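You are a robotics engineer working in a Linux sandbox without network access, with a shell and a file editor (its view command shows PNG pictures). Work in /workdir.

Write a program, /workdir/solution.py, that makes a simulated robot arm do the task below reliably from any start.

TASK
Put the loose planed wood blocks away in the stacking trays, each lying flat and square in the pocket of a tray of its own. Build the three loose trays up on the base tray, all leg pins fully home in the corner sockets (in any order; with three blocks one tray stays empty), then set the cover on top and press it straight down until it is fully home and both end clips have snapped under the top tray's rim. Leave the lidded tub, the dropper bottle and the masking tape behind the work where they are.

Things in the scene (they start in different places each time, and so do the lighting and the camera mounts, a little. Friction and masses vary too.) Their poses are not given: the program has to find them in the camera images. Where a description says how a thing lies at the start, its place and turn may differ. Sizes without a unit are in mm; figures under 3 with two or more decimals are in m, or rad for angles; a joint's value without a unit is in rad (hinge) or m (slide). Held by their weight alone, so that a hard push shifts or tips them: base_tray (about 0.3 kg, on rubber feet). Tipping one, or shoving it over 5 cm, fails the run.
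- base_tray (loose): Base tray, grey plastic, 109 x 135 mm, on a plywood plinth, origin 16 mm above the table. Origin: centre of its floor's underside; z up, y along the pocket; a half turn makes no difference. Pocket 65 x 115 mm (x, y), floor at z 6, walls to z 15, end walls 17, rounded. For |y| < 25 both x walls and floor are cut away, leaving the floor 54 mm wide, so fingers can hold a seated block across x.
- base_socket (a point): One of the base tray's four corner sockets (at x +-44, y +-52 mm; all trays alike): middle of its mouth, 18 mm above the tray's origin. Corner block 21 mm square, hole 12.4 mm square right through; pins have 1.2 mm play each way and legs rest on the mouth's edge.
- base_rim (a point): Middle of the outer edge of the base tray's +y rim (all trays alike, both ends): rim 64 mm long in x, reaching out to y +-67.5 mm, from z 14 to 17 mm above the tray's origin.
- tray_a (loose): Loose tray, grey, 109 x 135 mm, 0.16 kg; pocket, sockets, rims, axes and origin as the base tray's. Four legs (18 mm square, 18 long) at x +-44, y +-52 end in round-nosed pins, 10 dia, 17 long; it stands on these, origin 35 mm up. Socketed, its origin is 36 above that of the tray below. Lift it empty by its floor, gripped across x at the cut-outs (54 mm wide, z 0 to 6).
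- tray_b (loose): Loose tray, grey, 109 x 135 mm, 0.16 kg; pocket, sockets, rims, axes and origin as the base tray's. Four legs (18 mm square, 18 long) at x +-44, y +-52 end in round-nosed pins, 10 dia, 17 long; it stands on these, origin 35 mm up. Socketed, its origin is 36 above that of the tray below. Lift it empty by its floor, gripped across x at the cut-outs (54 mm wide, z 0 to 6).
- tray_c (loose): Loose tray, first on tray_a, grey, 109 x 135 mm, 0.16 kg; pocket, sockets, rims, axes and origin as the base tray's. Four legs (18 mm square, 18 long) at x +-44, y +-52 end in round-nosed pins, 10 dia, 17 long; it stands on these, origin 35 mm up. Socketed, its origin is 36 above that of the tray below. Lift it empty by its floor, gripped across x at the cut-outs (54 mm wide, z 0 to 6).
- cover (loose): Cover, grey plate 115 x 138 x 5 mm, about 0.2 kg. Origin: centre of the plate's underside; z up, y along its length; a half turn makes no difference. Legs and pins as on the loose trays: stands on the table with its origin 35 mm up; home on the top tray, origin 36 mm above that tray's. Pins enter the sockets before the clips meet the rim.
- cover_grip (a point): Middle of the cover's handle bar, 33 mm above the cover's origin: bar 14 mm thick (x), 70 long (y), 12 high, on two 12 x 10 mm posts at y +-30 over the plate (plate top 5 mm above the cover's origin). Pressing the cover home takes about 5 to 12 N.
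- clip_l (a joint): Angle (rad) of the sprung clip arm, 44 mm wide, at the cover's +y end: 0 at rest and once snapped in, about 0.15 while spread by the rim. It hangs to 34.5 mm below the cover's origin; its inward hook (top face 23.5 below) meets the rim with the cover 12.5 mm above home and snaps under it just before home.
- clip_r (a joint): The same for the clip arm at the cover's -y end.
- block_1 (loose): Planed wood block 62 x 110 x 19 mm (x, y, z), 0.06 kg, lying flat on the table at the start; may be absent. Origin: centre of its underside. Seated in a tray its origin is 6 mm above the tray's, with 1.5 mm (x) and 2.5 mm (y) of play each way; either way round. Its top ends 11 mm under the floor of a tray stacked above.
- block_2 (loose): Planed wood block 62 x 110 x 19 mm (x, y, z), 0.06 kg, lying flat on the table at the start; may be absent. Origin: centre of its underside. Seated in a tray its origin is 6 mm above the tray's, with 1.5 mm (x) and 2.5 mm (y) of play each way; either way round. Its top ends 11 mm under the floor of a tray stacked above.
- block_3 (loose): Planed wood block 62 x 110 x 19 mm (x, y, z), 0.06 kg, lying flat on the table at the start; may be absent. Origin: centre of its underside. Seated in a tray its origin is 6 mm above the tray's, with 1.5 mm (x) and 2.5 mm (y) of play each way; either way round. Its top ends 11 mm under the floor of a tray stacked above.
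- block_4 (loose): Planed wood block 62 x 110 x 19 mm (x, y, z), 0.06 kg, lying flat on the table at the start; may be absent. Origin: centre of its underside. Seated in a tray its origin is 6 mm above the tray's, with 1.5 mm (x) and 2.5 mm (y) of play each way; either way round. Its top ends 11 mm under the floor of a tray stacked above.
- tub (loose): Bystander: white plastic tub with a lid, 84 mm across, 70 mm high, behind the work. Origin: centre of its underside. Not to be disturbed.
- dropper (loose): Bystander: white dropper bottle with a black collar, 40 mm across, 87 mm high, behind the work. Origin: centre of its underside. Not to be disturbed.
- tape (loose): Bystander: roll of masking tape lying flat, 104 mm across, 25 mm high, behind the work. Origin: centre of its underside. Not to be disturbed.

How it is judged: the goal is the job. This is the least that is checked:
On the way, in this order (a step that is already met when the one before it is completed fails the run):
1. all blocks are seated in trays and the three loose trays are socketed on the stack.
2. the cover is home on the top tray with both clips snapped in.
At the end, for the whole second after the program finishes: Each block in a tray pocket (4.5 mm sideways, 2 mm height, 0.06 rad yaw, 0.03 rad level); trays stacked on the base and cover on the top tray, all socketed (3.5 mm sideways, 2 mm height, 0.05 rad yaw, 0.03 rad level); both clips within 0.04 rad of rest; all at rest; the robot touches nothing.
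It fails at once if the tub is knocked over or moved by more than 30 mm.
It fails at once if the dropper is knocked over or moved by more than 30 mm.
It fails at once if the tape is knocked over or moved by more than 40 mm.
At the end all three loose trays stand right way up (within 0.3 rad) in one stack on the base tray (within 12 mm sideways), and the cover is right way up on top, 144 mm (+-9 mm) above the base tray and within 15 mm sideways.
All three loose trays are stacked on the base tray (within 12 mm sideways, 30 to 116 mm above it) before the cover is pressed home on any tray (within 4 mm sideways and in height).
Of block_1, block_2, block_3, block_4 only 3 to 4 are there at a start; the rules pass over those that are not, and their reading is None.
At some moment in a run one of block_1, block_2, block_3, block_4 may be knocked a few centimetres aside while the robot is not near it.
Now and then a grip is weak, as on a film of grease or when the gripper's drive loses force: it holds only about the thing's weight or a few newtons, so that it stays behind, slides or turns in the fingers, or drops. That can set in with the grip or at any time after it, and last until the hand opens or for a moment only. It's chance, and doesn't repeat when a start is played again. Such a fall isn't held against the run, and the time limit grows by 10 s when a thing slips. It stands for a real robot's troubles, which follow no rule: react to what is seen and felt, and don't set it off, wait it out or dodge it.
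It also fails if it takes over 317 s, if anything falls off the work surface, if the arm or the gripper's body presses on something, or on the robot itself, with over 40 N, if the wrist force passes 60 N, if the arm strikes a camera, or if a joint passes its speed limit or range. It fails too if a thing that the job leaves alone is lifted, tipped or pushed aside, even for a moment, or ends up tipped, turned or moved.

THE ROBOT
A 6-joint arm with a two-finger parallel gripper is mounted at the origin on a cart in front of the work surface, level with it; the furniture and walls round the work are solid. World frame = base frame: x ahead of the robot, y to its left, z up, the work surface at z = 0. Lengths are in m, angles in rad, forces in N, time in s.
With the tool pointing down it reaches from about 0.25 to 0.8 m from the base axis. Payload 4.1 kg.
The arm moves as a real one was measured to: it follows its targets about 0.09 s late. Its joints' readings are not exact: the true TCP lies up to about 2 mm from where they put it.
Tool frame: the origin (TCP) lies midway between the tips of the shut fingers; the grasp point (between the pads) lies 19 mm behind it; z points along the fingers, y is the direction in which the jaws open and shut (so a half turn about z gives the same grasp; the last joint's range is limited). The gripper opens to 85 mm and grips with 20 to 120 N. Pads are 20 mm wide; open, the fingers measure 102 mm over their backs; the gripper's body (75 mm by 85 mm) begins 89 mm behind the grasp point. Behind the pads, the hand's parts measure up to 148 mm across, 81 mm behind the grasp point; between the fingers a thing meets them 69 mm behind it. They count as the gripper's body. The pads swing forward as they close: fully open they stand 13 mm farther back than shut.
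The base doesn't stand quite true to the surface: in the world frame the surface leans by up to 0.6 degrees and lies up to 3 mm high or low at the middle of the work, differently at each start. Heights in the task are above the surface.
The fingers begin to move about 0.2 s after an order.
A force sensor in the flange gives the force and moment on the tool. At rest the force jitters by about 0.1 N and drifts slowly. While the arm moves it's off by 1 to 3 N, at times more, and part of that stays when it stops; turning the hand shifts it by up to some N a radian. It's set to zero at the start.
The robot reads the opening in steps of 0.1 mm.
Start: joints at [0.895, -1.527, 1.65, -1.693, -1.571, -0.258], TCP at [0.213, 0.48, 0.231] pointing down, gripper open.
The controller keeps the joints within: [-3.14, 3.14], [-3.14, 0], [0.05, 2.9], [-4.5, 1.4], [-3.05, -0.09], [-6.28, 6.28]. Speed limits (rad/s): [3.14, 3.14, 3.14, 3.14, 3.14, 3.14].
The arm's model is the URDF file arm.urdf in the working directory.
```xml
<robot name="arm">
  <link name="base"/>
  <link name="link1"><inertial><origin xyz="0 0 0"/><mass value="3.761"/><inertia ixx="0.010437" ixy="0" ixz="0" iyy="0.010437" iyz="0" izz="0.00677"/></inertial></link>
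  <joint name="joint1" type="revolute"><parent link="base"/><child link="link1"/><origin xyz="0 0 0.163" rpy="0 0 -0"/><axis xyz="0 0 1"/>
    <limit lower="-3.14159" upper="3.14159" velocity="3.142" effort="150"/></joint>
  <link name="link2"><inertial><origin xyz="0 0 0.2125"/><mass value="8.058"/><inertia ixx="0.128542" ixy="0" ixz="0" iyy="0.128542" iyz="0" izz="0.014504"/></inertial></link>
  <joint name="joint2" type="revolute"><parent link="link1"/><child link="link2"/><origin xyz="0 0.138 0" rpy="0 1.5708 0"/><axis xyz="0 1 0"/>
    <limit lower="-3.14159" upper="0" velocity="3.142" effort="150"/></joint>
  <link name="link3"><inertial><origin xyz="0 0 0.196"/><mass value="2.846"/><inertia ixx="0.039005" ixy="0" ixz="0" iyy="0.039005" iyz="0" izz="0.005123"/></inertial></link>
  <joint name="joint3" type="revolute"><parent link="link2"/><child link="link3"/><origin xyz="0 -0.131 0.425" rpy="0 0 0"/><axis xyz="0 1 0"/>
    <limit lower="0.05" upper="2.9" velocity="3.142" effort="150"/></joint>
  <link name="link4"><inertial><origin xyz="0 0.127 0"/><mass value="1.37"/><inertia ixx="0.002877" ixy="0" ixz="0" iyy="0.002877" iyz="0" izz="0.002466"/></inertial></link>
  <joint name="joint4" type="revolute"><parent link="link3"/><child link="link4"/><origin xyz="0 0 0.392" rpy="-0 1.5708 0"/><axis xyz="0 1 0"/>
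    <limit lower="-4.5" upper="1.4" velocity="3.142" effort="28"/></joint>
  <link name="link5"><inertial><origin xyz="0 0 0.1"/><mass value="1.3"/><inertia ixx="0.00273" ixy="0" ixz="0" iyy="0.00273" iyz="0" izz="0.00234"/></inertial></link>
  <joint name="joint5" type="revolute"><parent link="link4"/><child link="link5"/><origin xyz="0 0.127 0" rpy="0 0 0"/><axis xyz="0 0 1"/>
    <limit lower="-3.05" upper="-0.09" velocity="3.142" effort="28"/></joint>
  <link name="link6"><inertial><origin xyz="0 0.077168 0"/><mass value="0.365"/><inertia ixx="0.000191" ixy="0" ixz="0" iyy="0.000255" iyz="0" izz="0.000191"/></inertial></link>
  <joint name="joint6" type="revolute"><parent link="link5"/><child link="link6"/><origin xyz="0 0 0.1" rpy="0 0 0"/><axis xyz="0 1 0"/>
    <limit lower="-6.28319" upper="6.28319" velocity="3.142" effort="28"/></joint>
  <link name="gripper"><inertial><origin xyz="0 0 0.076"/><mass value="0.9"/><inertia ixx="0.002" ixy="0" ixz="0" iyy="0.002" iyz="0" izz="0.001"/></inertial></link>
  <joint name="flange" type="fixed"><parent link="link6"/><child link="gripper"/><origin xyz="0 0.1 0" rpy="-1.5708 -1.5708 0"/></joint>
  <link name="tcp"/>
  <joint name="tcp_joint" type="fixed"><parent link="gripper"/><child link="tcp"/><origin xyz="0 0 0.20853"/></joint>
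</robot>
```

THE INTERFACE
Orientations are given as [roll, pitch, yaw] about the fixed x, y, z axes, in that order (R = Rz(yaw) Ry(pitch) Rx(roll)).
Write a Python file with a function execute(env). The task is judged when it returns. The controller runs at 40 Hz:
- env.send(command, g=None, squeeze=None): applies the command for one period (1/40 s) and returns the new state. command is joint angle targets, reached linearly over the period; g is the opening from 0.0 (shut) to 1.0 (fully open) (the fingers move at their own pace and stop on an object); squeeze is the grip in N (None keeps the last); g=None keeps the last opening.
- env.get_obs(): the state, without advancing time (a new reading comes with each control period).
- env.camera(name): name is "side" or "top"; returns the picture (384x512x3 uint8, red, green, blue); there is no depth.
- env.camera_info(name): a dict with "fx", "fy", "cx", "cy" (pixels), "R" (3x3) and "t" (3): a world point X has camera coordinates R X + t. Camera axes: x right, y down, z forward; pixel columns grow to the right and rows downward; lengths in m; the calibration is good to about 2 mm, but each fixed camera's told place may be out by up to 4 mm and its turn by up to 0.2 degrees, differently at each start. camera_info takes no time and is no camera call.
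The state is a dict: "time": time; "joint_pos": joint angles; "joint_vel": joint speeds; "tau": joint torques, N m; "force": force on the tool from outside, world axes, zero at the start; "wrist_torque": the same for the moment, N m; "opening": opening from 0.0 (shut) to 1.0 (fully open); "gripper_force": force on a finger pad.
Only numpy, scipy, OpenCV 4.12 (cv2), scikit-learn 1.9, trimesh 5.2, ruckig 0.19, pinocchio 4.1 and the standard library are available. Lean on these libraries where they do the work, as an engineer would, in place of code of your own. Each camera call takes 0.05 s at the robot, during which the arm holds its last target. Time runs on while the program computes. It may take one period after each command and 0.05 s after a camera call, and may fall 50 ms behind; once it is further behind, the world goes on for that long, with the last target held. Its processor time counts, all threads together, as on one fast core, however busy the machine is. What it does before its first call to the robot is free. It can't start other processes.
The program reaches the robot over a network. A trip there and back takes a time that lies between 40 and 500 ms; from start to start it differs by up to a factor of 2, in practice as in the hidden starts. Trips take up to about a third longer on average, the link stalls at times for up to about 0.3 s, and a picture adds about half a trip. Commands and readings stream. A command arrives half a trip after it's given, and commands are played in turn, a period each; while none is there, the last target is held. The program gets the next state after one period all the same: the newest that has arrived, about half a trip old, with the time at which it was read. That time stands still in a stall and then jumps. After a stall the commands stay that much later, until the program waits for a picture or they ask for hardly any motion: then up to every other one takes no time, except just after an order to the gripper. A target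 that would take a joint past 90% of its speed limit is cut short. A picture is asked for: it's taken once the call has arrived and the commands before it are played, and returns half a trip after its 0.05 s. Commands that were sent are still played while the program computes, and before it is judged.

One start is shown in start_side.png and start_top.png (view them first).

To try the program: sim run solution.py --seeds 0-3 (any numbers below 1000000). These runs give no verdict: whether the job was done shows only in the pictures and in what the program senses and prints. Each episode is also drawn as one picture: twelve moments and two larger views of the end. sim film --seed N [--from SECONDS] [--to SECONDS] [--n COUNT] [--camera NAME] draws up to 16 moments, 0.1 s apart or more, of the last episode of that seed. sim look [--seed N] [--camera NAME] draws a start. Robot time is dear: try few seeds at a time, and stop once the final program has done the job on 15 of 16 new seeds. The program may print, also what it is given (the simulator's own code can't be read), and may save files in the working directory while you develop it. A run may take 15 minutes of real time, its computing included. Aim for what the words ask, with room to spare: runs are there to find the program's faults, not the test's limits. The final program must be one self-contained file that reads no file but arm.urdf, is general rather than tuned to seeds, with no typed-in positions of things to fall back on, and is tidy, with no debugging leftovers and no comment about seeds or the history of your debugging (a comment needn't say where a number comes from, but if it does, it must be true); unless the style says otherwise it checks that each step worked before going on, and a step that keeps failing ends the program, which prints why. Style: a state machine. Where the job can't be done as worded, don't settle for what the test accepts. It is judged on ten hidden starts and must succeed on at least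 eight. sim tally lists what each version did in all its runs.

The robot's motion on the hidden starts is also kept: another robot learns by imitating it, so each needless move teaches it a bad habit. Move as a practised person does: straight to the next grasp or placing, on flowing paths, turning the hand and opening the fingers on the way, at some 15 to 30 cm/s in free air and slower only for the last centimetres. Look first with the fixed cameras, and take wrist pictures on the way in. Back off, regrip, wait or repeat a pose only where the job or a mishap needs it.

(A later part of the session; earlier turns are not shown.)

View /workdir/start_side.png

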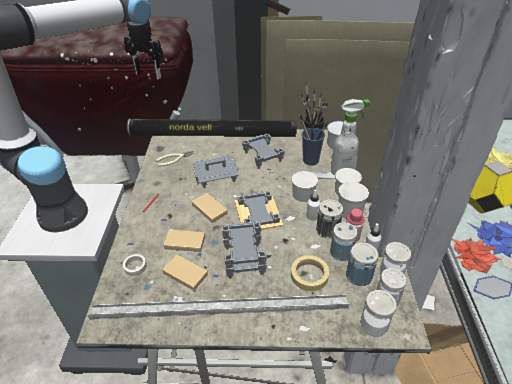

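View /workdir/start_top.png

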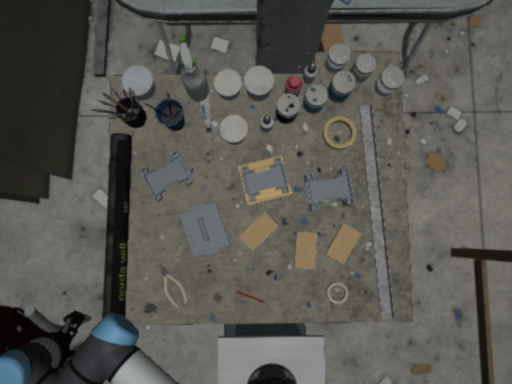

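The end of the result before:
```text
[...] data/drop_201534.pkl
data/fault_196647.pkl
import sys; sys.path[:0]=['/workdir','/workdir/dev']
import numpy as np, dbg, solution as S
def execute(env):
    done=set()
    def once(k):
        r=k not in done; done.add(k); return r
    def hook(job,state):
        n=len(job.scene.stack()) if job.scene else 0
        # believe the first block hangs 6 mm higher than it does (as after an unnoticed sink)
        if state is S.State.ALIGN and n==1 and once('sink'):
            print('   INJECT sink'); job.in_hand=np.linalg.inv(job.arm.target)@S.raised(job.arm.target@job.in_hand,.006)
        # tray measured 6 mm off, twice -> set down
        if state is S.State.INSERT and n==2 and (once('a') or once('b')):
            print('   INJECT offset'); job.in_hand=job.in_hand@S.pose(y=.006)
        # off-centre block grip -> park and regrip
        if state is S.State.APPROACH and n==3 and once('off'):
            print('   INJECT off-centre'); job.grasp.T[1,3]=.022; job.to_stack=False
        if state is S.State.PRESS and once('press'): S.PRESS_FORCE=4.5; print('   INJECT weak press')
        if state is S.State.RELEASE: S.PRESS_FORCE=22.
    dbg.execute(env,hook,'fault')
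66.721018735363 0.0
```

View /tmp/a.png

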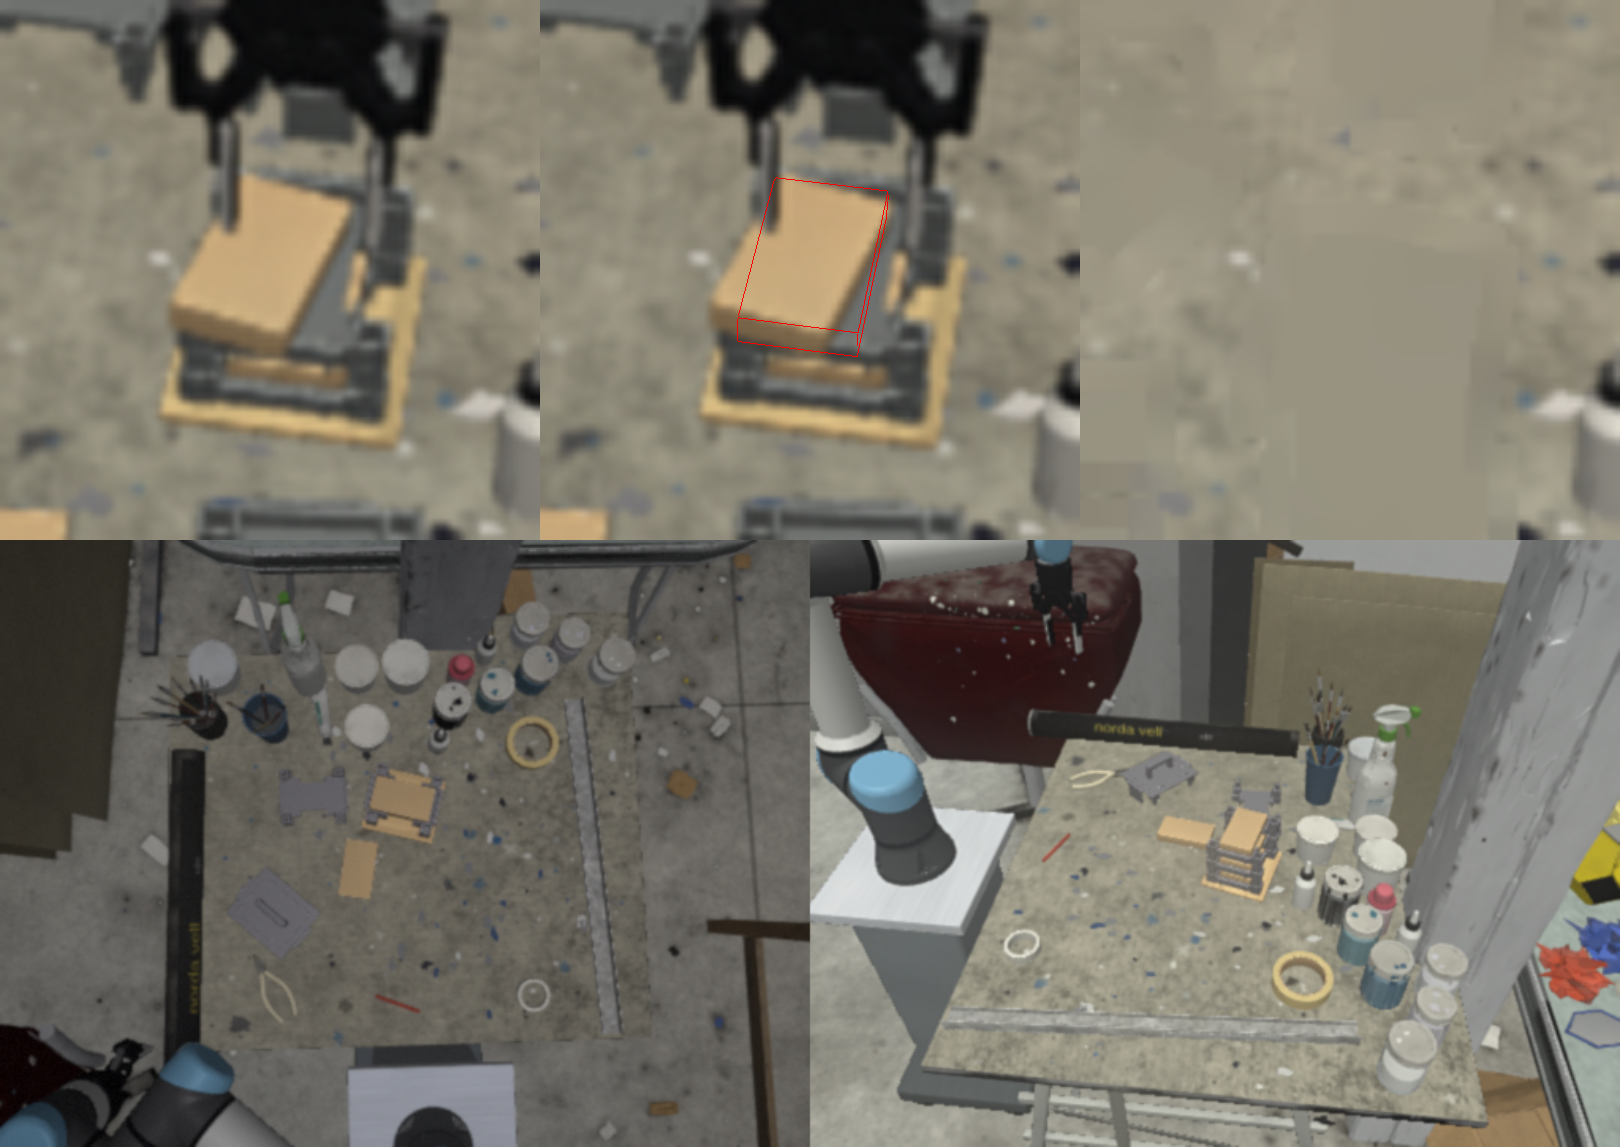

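```bash
cd /workdir && awk 'length>100' solution.py; python - <<'E'
import ast,re
s=open('solution.py').read(); t=ast.parse(s)
names={n.name for n in ast.walk(t) if isinstance(n,(ast.FunctionDef,ast.ClassDef))}|{n.id for n in ast.walk(t) if isinstance(n,ast.Name) and isinstance(n.ctx,ast.Store)}|{n.attr for n in ast.walk(t) if isinstance(n,ast.Attribute) and isinstance(n.ctx,ast.Store)}
print([n for n in names if len(re.findall(r'\b'+n+r'\b',s))<2])
E
OMP_NUM_THREADS=1 python dev/t6b.py | awk '{print $3}' | sort | uniq -c; sim run solution.py --seeds 100-103
```

```text
['max_velocity', 'push', 'max_acceleration', 'set_down', 'carry', 'max_jerk', 'align', 'insert', 'press', 'current_position', 'review', 'inspect', 'survey', 'target_position', 'execute', 'choose', '__post_init__', 'release']
     80 CHOOSE
seed 100: ran (81.16 s, 3.63 s of it while the program computed)
  peaks (forces smoothed over 0.04 s; joint_speed as a share of its limit): {'wrist_N': 32.53, 'joint_speed': 0.62}
  printed:
    39.6 s: the block slipped out of the fingers
    48.0 s: the block has slid in the fingers
    Done: the blocks are packed, the trays stacked and the cover is home.
seed 101: ran (60.48 s, 2.24 s of it while the program computed)
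  peaks (forces smoothed over 0.04 s; joint_speed as a share of its limit): {'wrist_N': 33.94, 'joint_speed': 0.59}
  printed:
    Done: the blocks are packed, the trays stacked and the cover is home.
seed 102: ran (71.43 s, 2.33 s of it while the program computed)
  peaks (forces smoothed over 0.04 s; joint_speed as a share of its limit): {'wrist_N': 36.19, 'joint_speed': 0.61}
  printed:
    Done: the blocks are packed, the trays stacked and the cover is home.
seed 103: ran (69.38 s, 2.28 s of it while the program computed)
  peaks (forces smoothed over 0.04 s; joint_speed as a share of its limit): {'wrist_N': 31.49, 'joint_speed': 0.61}
  printed:
    Done: the blocks are packed, the trays stacked and the cover is home.
seed 100 drawn, picture: /workdir/pics/film_115_100.png
seed 101 drawn, picture: /workdir/pics/film_115_101.png
seed 102 drawn, picture: /workdir/pics/film_115_102.png
seed 103 drawn, picture: /workdir/pics/film_115_103.png
4 run
```

View /workdir/pics/film_115_100.png

```bash
cd /workdir && sim run solution.py --seeds 104-107
```

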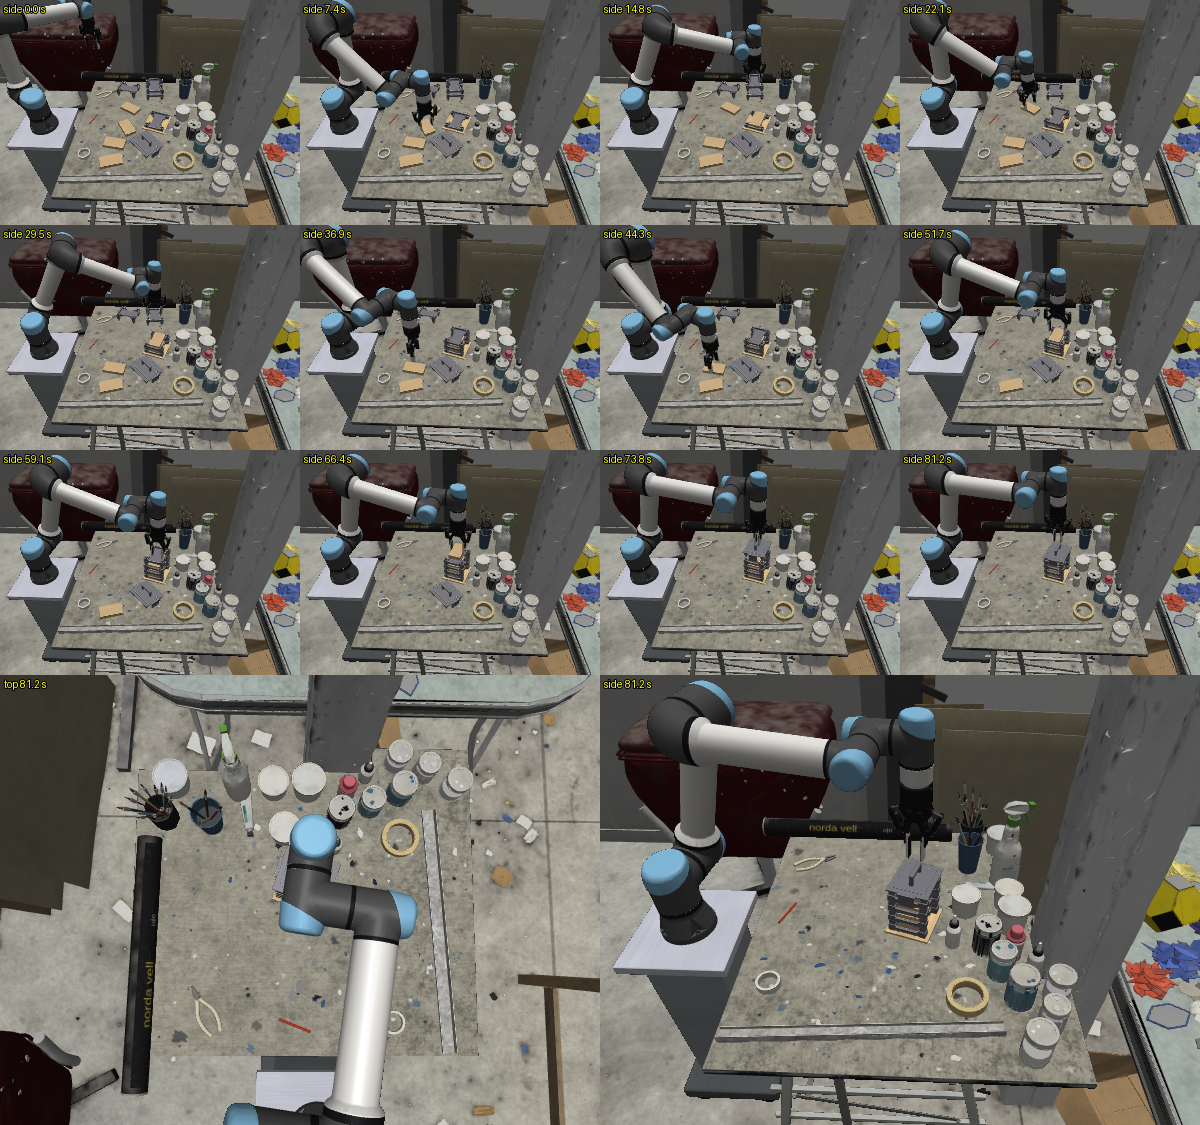

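```text
seed 104: ran (95.66 s, 7.8 s of it while the program computed)
  peaks (forces smoothed over 0.04 s; joint_speed as a share of its limit): {'wrist_N': 31.58, 'joint_speed': 0.61}
  printed:
    34.4 s: a block is not where it was
    40.2 s: the tray has to be moved first
    78.3 s: the cover slipped out of the fingers
    83.0 s: the cover slipped out of the fingers
    Done: the blocks are packed, the trays stacked and the cover is home.
seed 105: ran (59.36 s, 1.89 s of it while the program computed)
  peaks (forces smoothed over 0.04 s; joint_speed as a share of its limit): {'wrist_N': 30.37, 'joint_speed': 0.57}
  printed:
    Done: the blocks are packed, the trays stacked and the cover is home.
seed 106: ran (66.67 s, 1.9 s of it while the program computed)
  peaks (forces smoothed over 0.04 s; joint_speed as a share of its limit): {'wrist_N': 33.42, 'joint_speed': 0.35}
  printed:
    Done: the blocks are packed, the trays stacked and the cover is home.
seed 107: ran (70.82 s, 2.41 s of it while the program computed)
  peaks (forces smoothed over 0.04 s; joint_speed as a share of its limit): {'wrist_N': 31.44, 'joint_speed': 0.54}
  printed:
    Done: the blocks are packed, the trays stacked and the cover is home.
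seed 104 drawn, picture: /workdir/pics/film_119_104.png
seed 105 drawn, picture: /workdir/pics/film_119_105.png
seed 106 drawn, picture: /workdir/pics/film_119_106.png
seed 107 drawn, picture: /workdir/pics/film_119_107.png
4 run
```

View /workdir/pics/film_119_104.png

```bash
cd /workdir && sim film --seed 104 --from 26 --to 56 --n 16 --camera top; sim film --seed 104 --from 74 --to 89 --n 16 --camera side
```

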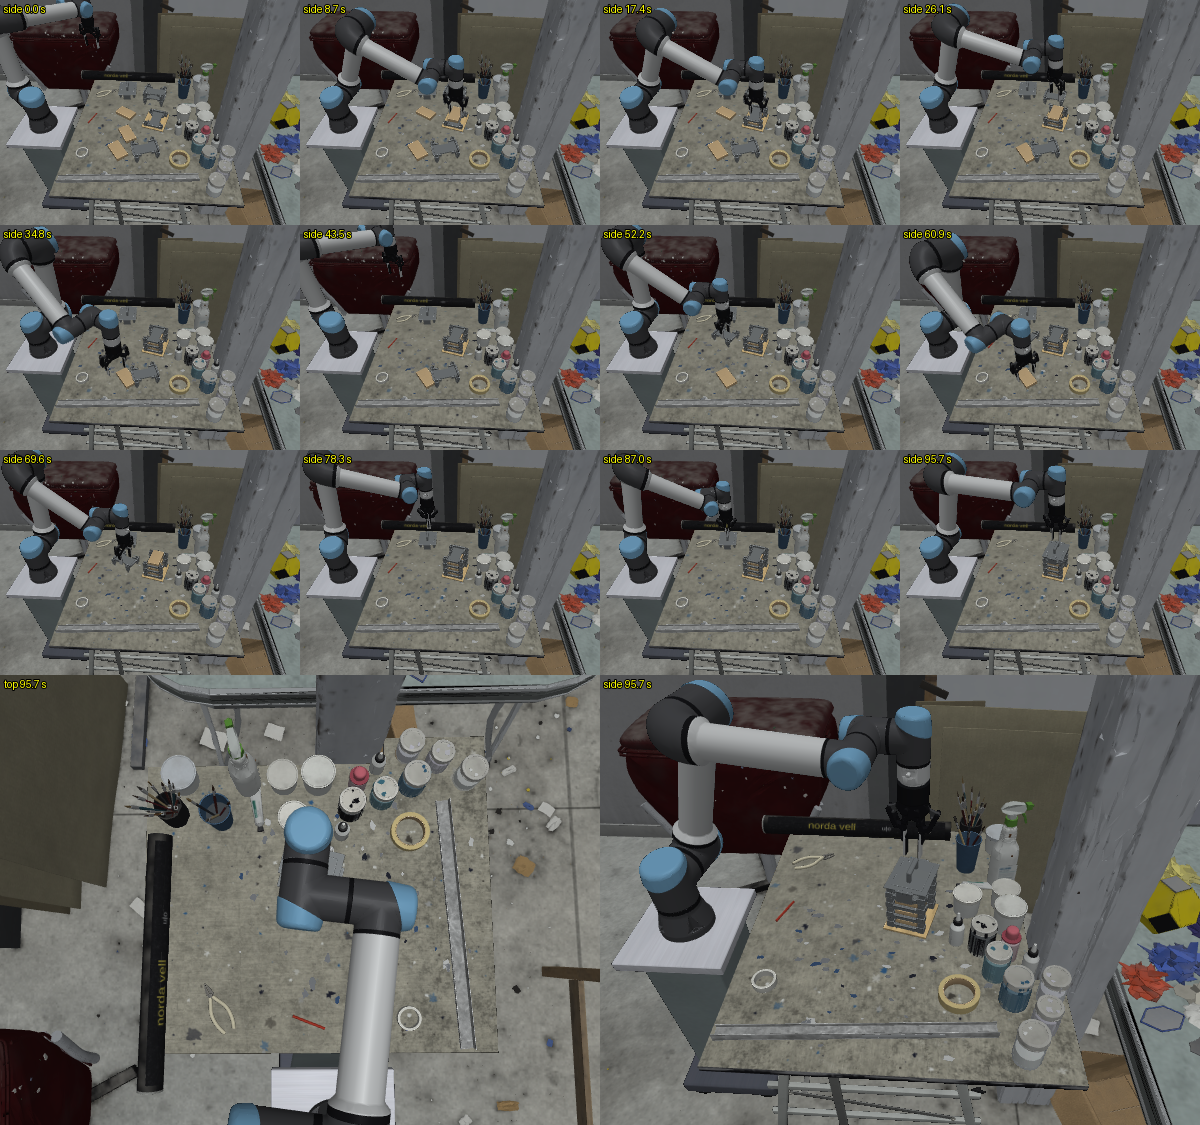

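```text
picture: /workdir/pics/part_4_104.png
picture: /workdir/pics/part_5_104.png
```

```bash
cd /workdir && sim film --seed 104 --from 76.5 --to 78.4 --n 8 --camera side; sim film --seed 104 --from 81.2 --to 83.1 --n 8 --camera side;  sim film --seed 104 --from 86.2 --to 88.1 --n 8 --camera side; python - <<'E'
import cv2,numpy as np,glob,os
F=sorted(glob.glob('pics/part_*_104.png'),key=os.path.getmtime)[-3:]
R=[]
for f in F:
    im=cv2.imread(f); print(im.shape); h,w=im.shape[0]//2,im.shape[1]//4
    R.append(np.hstack([cv2.resize(im[r*h+30:r*h+115,c*w+105:c*w+155],None,fx=4,fy=4,interpolation=cv2.INTER_CUBIC) for r in(0,1) for c in range(4)]))
cv2.imwrite('/tmp/a.png',np.vstack(R))
E
```

View /tmp/a.png

```text
picture: /workdir/pics/part_6_104.png
picture: /workdir/pics/part_7_104.png
picture: /workdir/pics/part_8_104.png
(900, 1200, 3)
(900, 1200, 3)
(900, 1200, 3)
```

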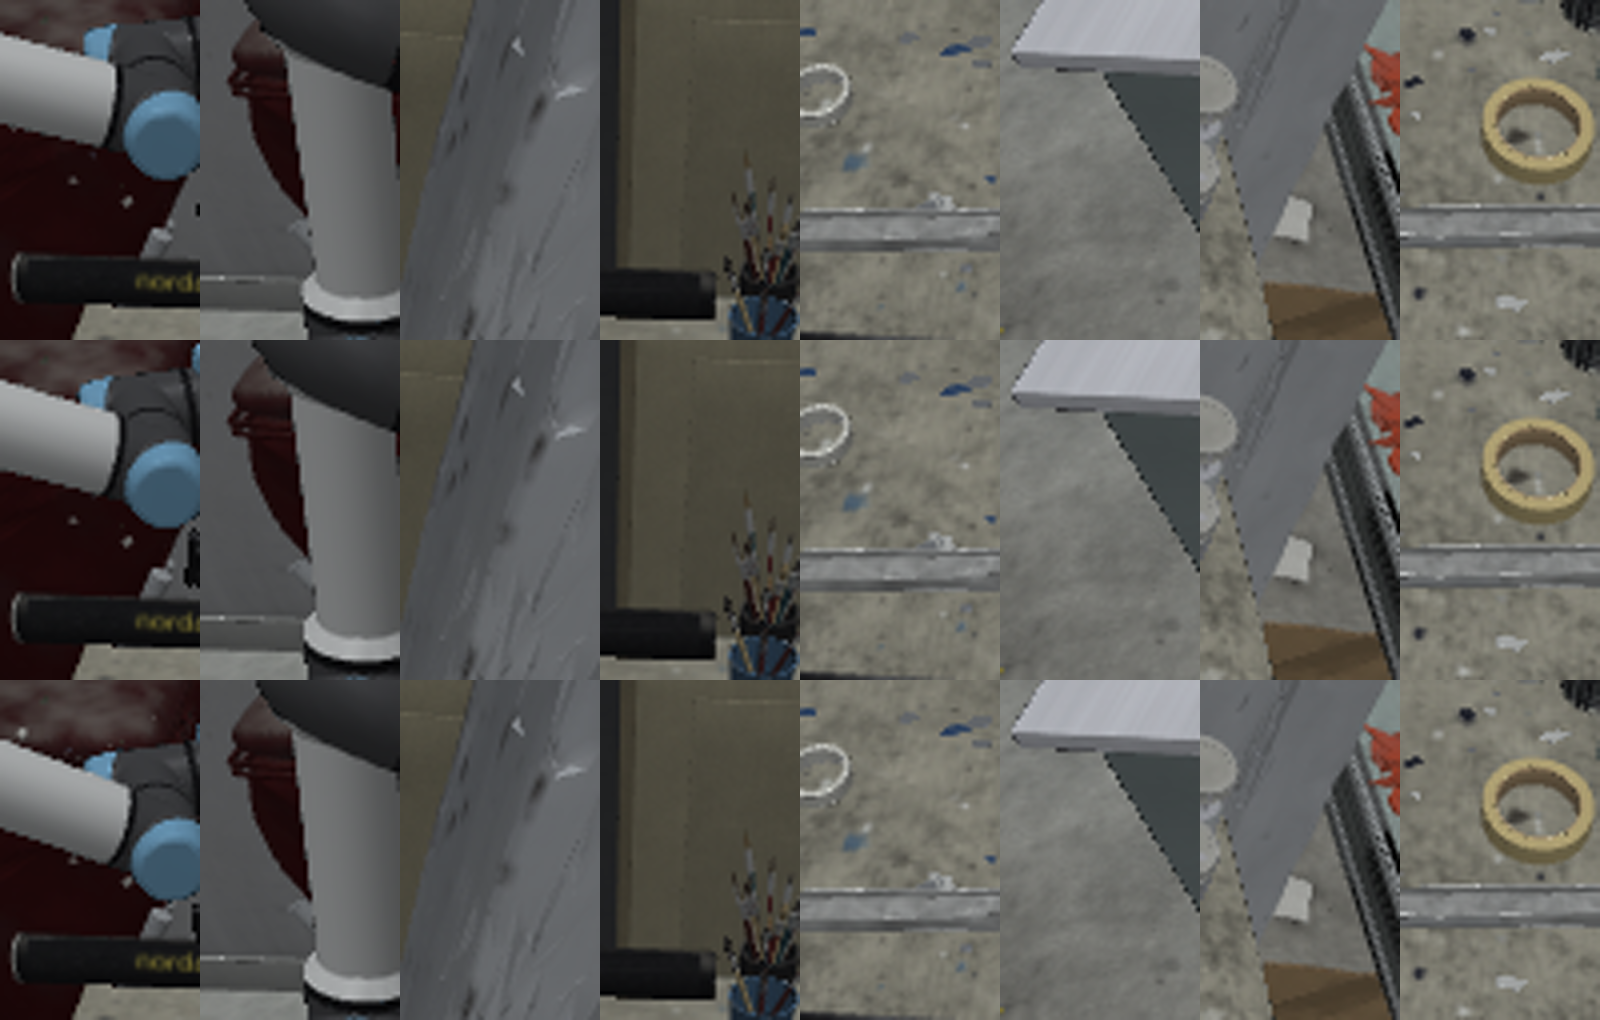

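```bash
cd /workdir && python - <<'E'
import cv2,numpy as np
R=[]
for k in 6,7,8:
    im=cv2.imread(f'pics/part_{k}_104.png'); h,w=300,400
    R.append(np.hstack([cv2.resize(im[i//3*h+55:i//3*h+145,i%3*w+145:i%3*w+200],None,fx=4,fy=4,interpolation=cv2.INTER_CUBIC) for i in range(8)]))
cv2.imwrite('/tmp/a.png',np.vstack(R))
E
```

View /tmp/a.png

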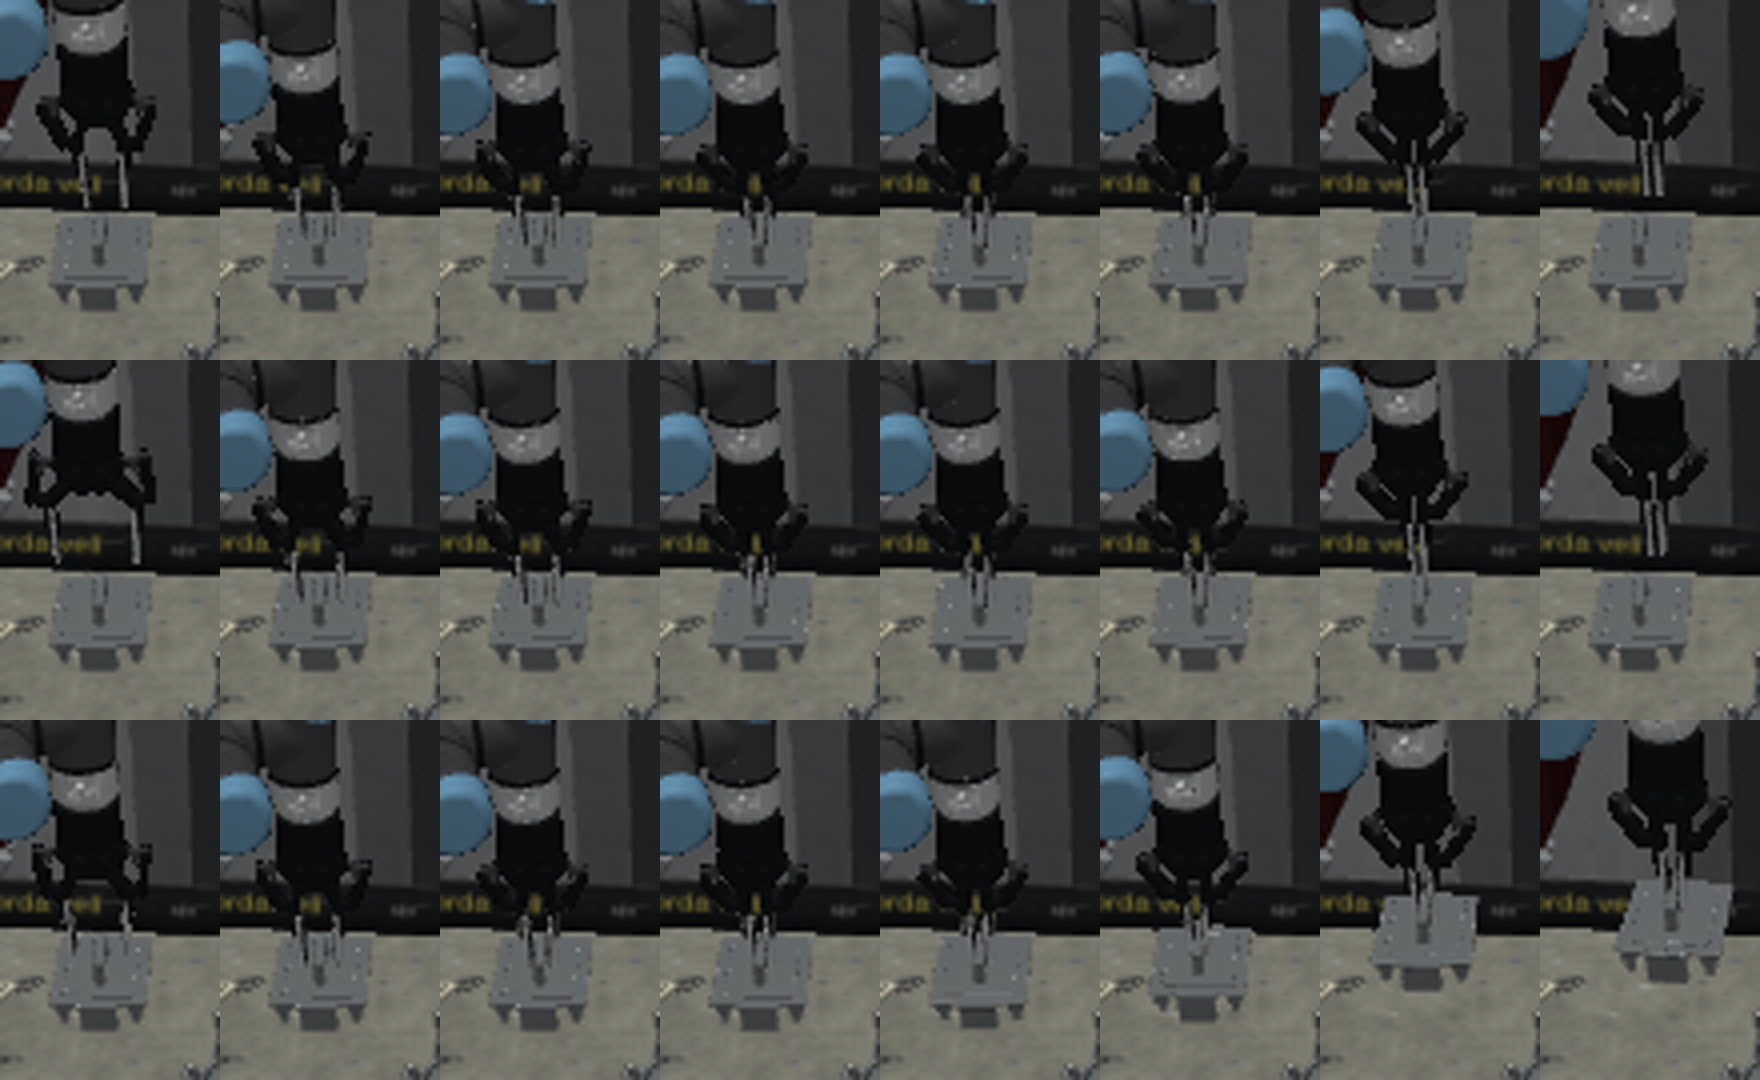

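```bash
cd /workdir && sim run solution.py --seeds 108-111; sim run solution.py --seeds 112-115
```

```text
seed 108: ran (75.52 s, 2.66 s of it while the program computed)
  peaks (forces smoothed over 0.04 s; joint_speed as a share of its limit): {'wrist_N': 32.44, 'joint_speed': 0.59}
  printed:
    Done: the blocks are packed, the trays stacked and the cover is home.
seed 109: ran (72.61 s, 2.83 s of it while the program computed)
  peaks (forces smoothed over 0.04 s; joint_speed as a share of its limit): {'wrist_N': 34.19, 'joint_speed': 0.52}
  printed:
    15.3 s: the tray slipped out of the fingers
    Done: the blocks are packed, the trays stacked and the cover is home.
seed 110: ran (67.81 s, 3.08 s of it while the program computed)
  peaks (forces smoothed over 0.04 s; joint_speed as a share of its limit): {'wrist_N': 34.16, 'joint_speed': 0.49}
  printed:
    14.3 s: the tray slipped out of the fingers
    Done: the blocks are packed, the trays stacked and the cover is home.
seed 111: ran (65.77 s, 2.46 s of it while the program computed)
  peaks (forces smoothed over 0.04 s; joint_speed as a share of its limit): {'wrist_N': 31.1, 'joint_speed': 0.47}
  printed:
    Done: the blocks are packed, the trays stacked and the cover is home.
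seed 108 drawn, picture: /workdir/pics/film_123_108.png
seed 109 drawn, picture: /workdir/pics/film_123_109.png
seed 110 drawn, picture: /workdir/pics/film_123_110.png
seed 111 drawn, picture: /workdir/pics/film_123_111.png
4 run
seed 112: ran (68.03 s, 3.4 s of it while the program computed)
  peaks (forces smoothed over 0.04 s; joint_speed as a share of its limit): {'wrist_N': 32.82, 'joint_speed': 0.63}
  printed:
    29.1 s: the tray slipped out of the fingers
    45.4 s: the block has slid in the fingers
    Done: the blocks are packed, the trays stacked and the cover is home.
seed 113: ran (64.28 s, 1.88 s of it while the program computed)
  peaks (forces smoothed over 0.04 s; joint_speed as a share of its limit): {'wrist_N': 32.76, 'joint_speed': 0.4}
  printed:
    Done: the blocks are packed, the trays stacked and the cover is home.
seed 114: ran (66.78 s, 2.42 s of it while the program computed)
  peaks (forces smoothed over 0.04 s; joint_speed as a share of its limit): {'wrist_N': 33.82, 'joint_speed': 0.58}
  printed:
    Done: the blocks are packed, the trays stacked and the cover is home.
seed 115: ran (62.23 s, 2.2 s of it while the program computed)
  peaks (forces smoothed over 0.04 s; joint_speed as a share of its limit): {'wrist_N': 36.97, 'joint_speed': 0.42}
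  printed:
    Done: the blocks are packed, the trays stacked and the cover is home.
seed 112 drawn, picture: /workdir/pics/film_127_112.png
seed 113 drawn, picture: /workdir/pics/film_127_113.png
seed 114 drawn, picture: /workdir/pics/film_127_114.png
seed 115 drawn, picture: /workdir/pics/film_127_115.png
4 run
```

```bash
cd /workdir && python - <<'E'
import cv2,numpy as np,glob
T=[]
for s in range(100,116):
    im=cv2.imread(sorted(glob.glob(f'pics/film_*_{s}.png'))[-1])
    t=cv2.resize(im[820:1030,800:1040],None,fx=2,fy=2,interpolation=cv2.INTER_CUBIC)
    cv2.putText(t,str(s),(5,25),0,.8,(0,255,255),2); T.append(t)
cv2.imwrite('/tmp/a.png',np.vstack([np.hstack(T[i:i+4]) for i in range(0,16,4)]))
E
sim tally | tail -8; grep -n -i -E "seed|debug|todo|open\(|pickle" solution.py; wc -l solution.py
```

View /tmp/a.png

```text
version 8, dev/dbg.py: 4 runs, on seeds 3-6; peak wrist force 32 N, highest fall 89 mm, largest shift of a thing to be left alone 0 mm
version 9, dev/drop.py: 7 runs, on seeds 7-10,17-19; peak wrist force 60 N, highest fall 85 mm, largest shift of a thing to be left alone 0 mm
version 10, dev/dbg.py: 4 runs, on seeds 11-14; peak wrist force 36 N, highest fall 0 mm, largest shift of a thing to be left alone 0 mm
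version 11, dev/fault.py: 3 runs, on seeds 15-16; peak wrist force 61 N, highest fall 1 mm, largest shift of a thing to be left alone 0 mm
version 12, dev/drop.py: 5 runs, on seeds 19-21; peak wrist force 64 N, highest fall 93 mm, largest shift of a thing to be left alone 0 mm
version 13, dev/cap.py: 60 runs, on seeds 20-79; peak wrist force 0 N, highest fall 0 mm, largest shift of a thing to be left alone 0 mm
version 14, dev/drop2.py: 2 runs, on seeds 20-21; peak wrist force 33 N, highest fall 46 mm, largest shift of a thing to be left alone 0 mm
version 15, solution.py as it stands: 16 runs, on seeds 100-115; peak wrist force 37 N, highest fall 3 mm, largest shift of a thing to be left alone 0 mm
1492 solution.py
```

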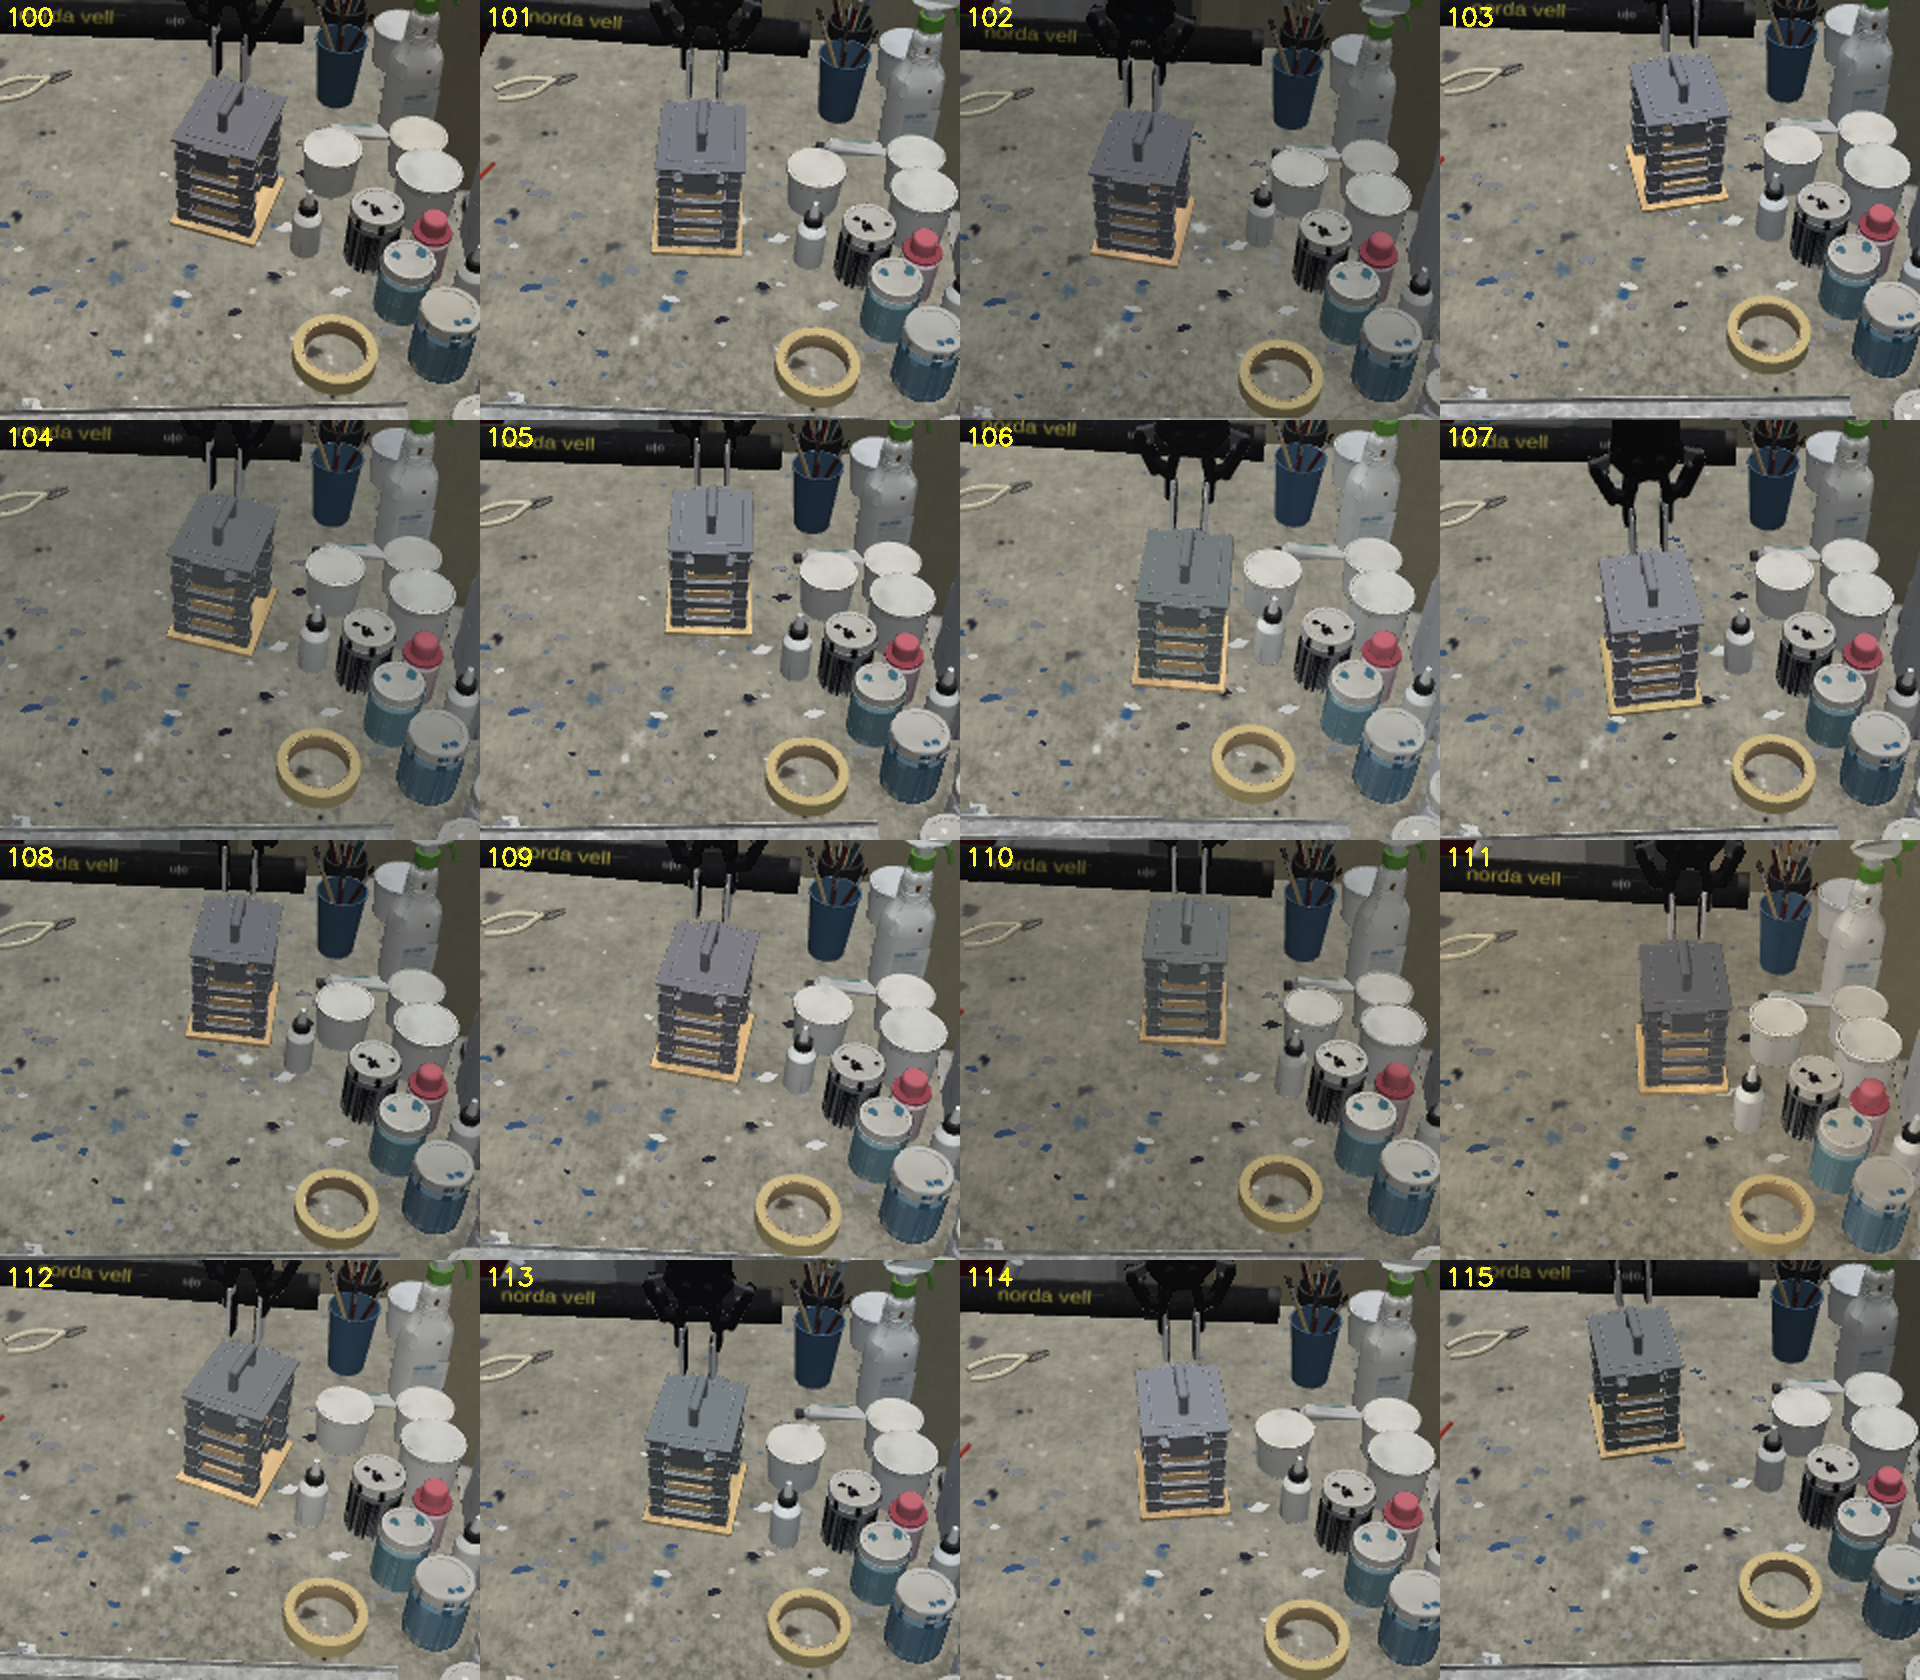

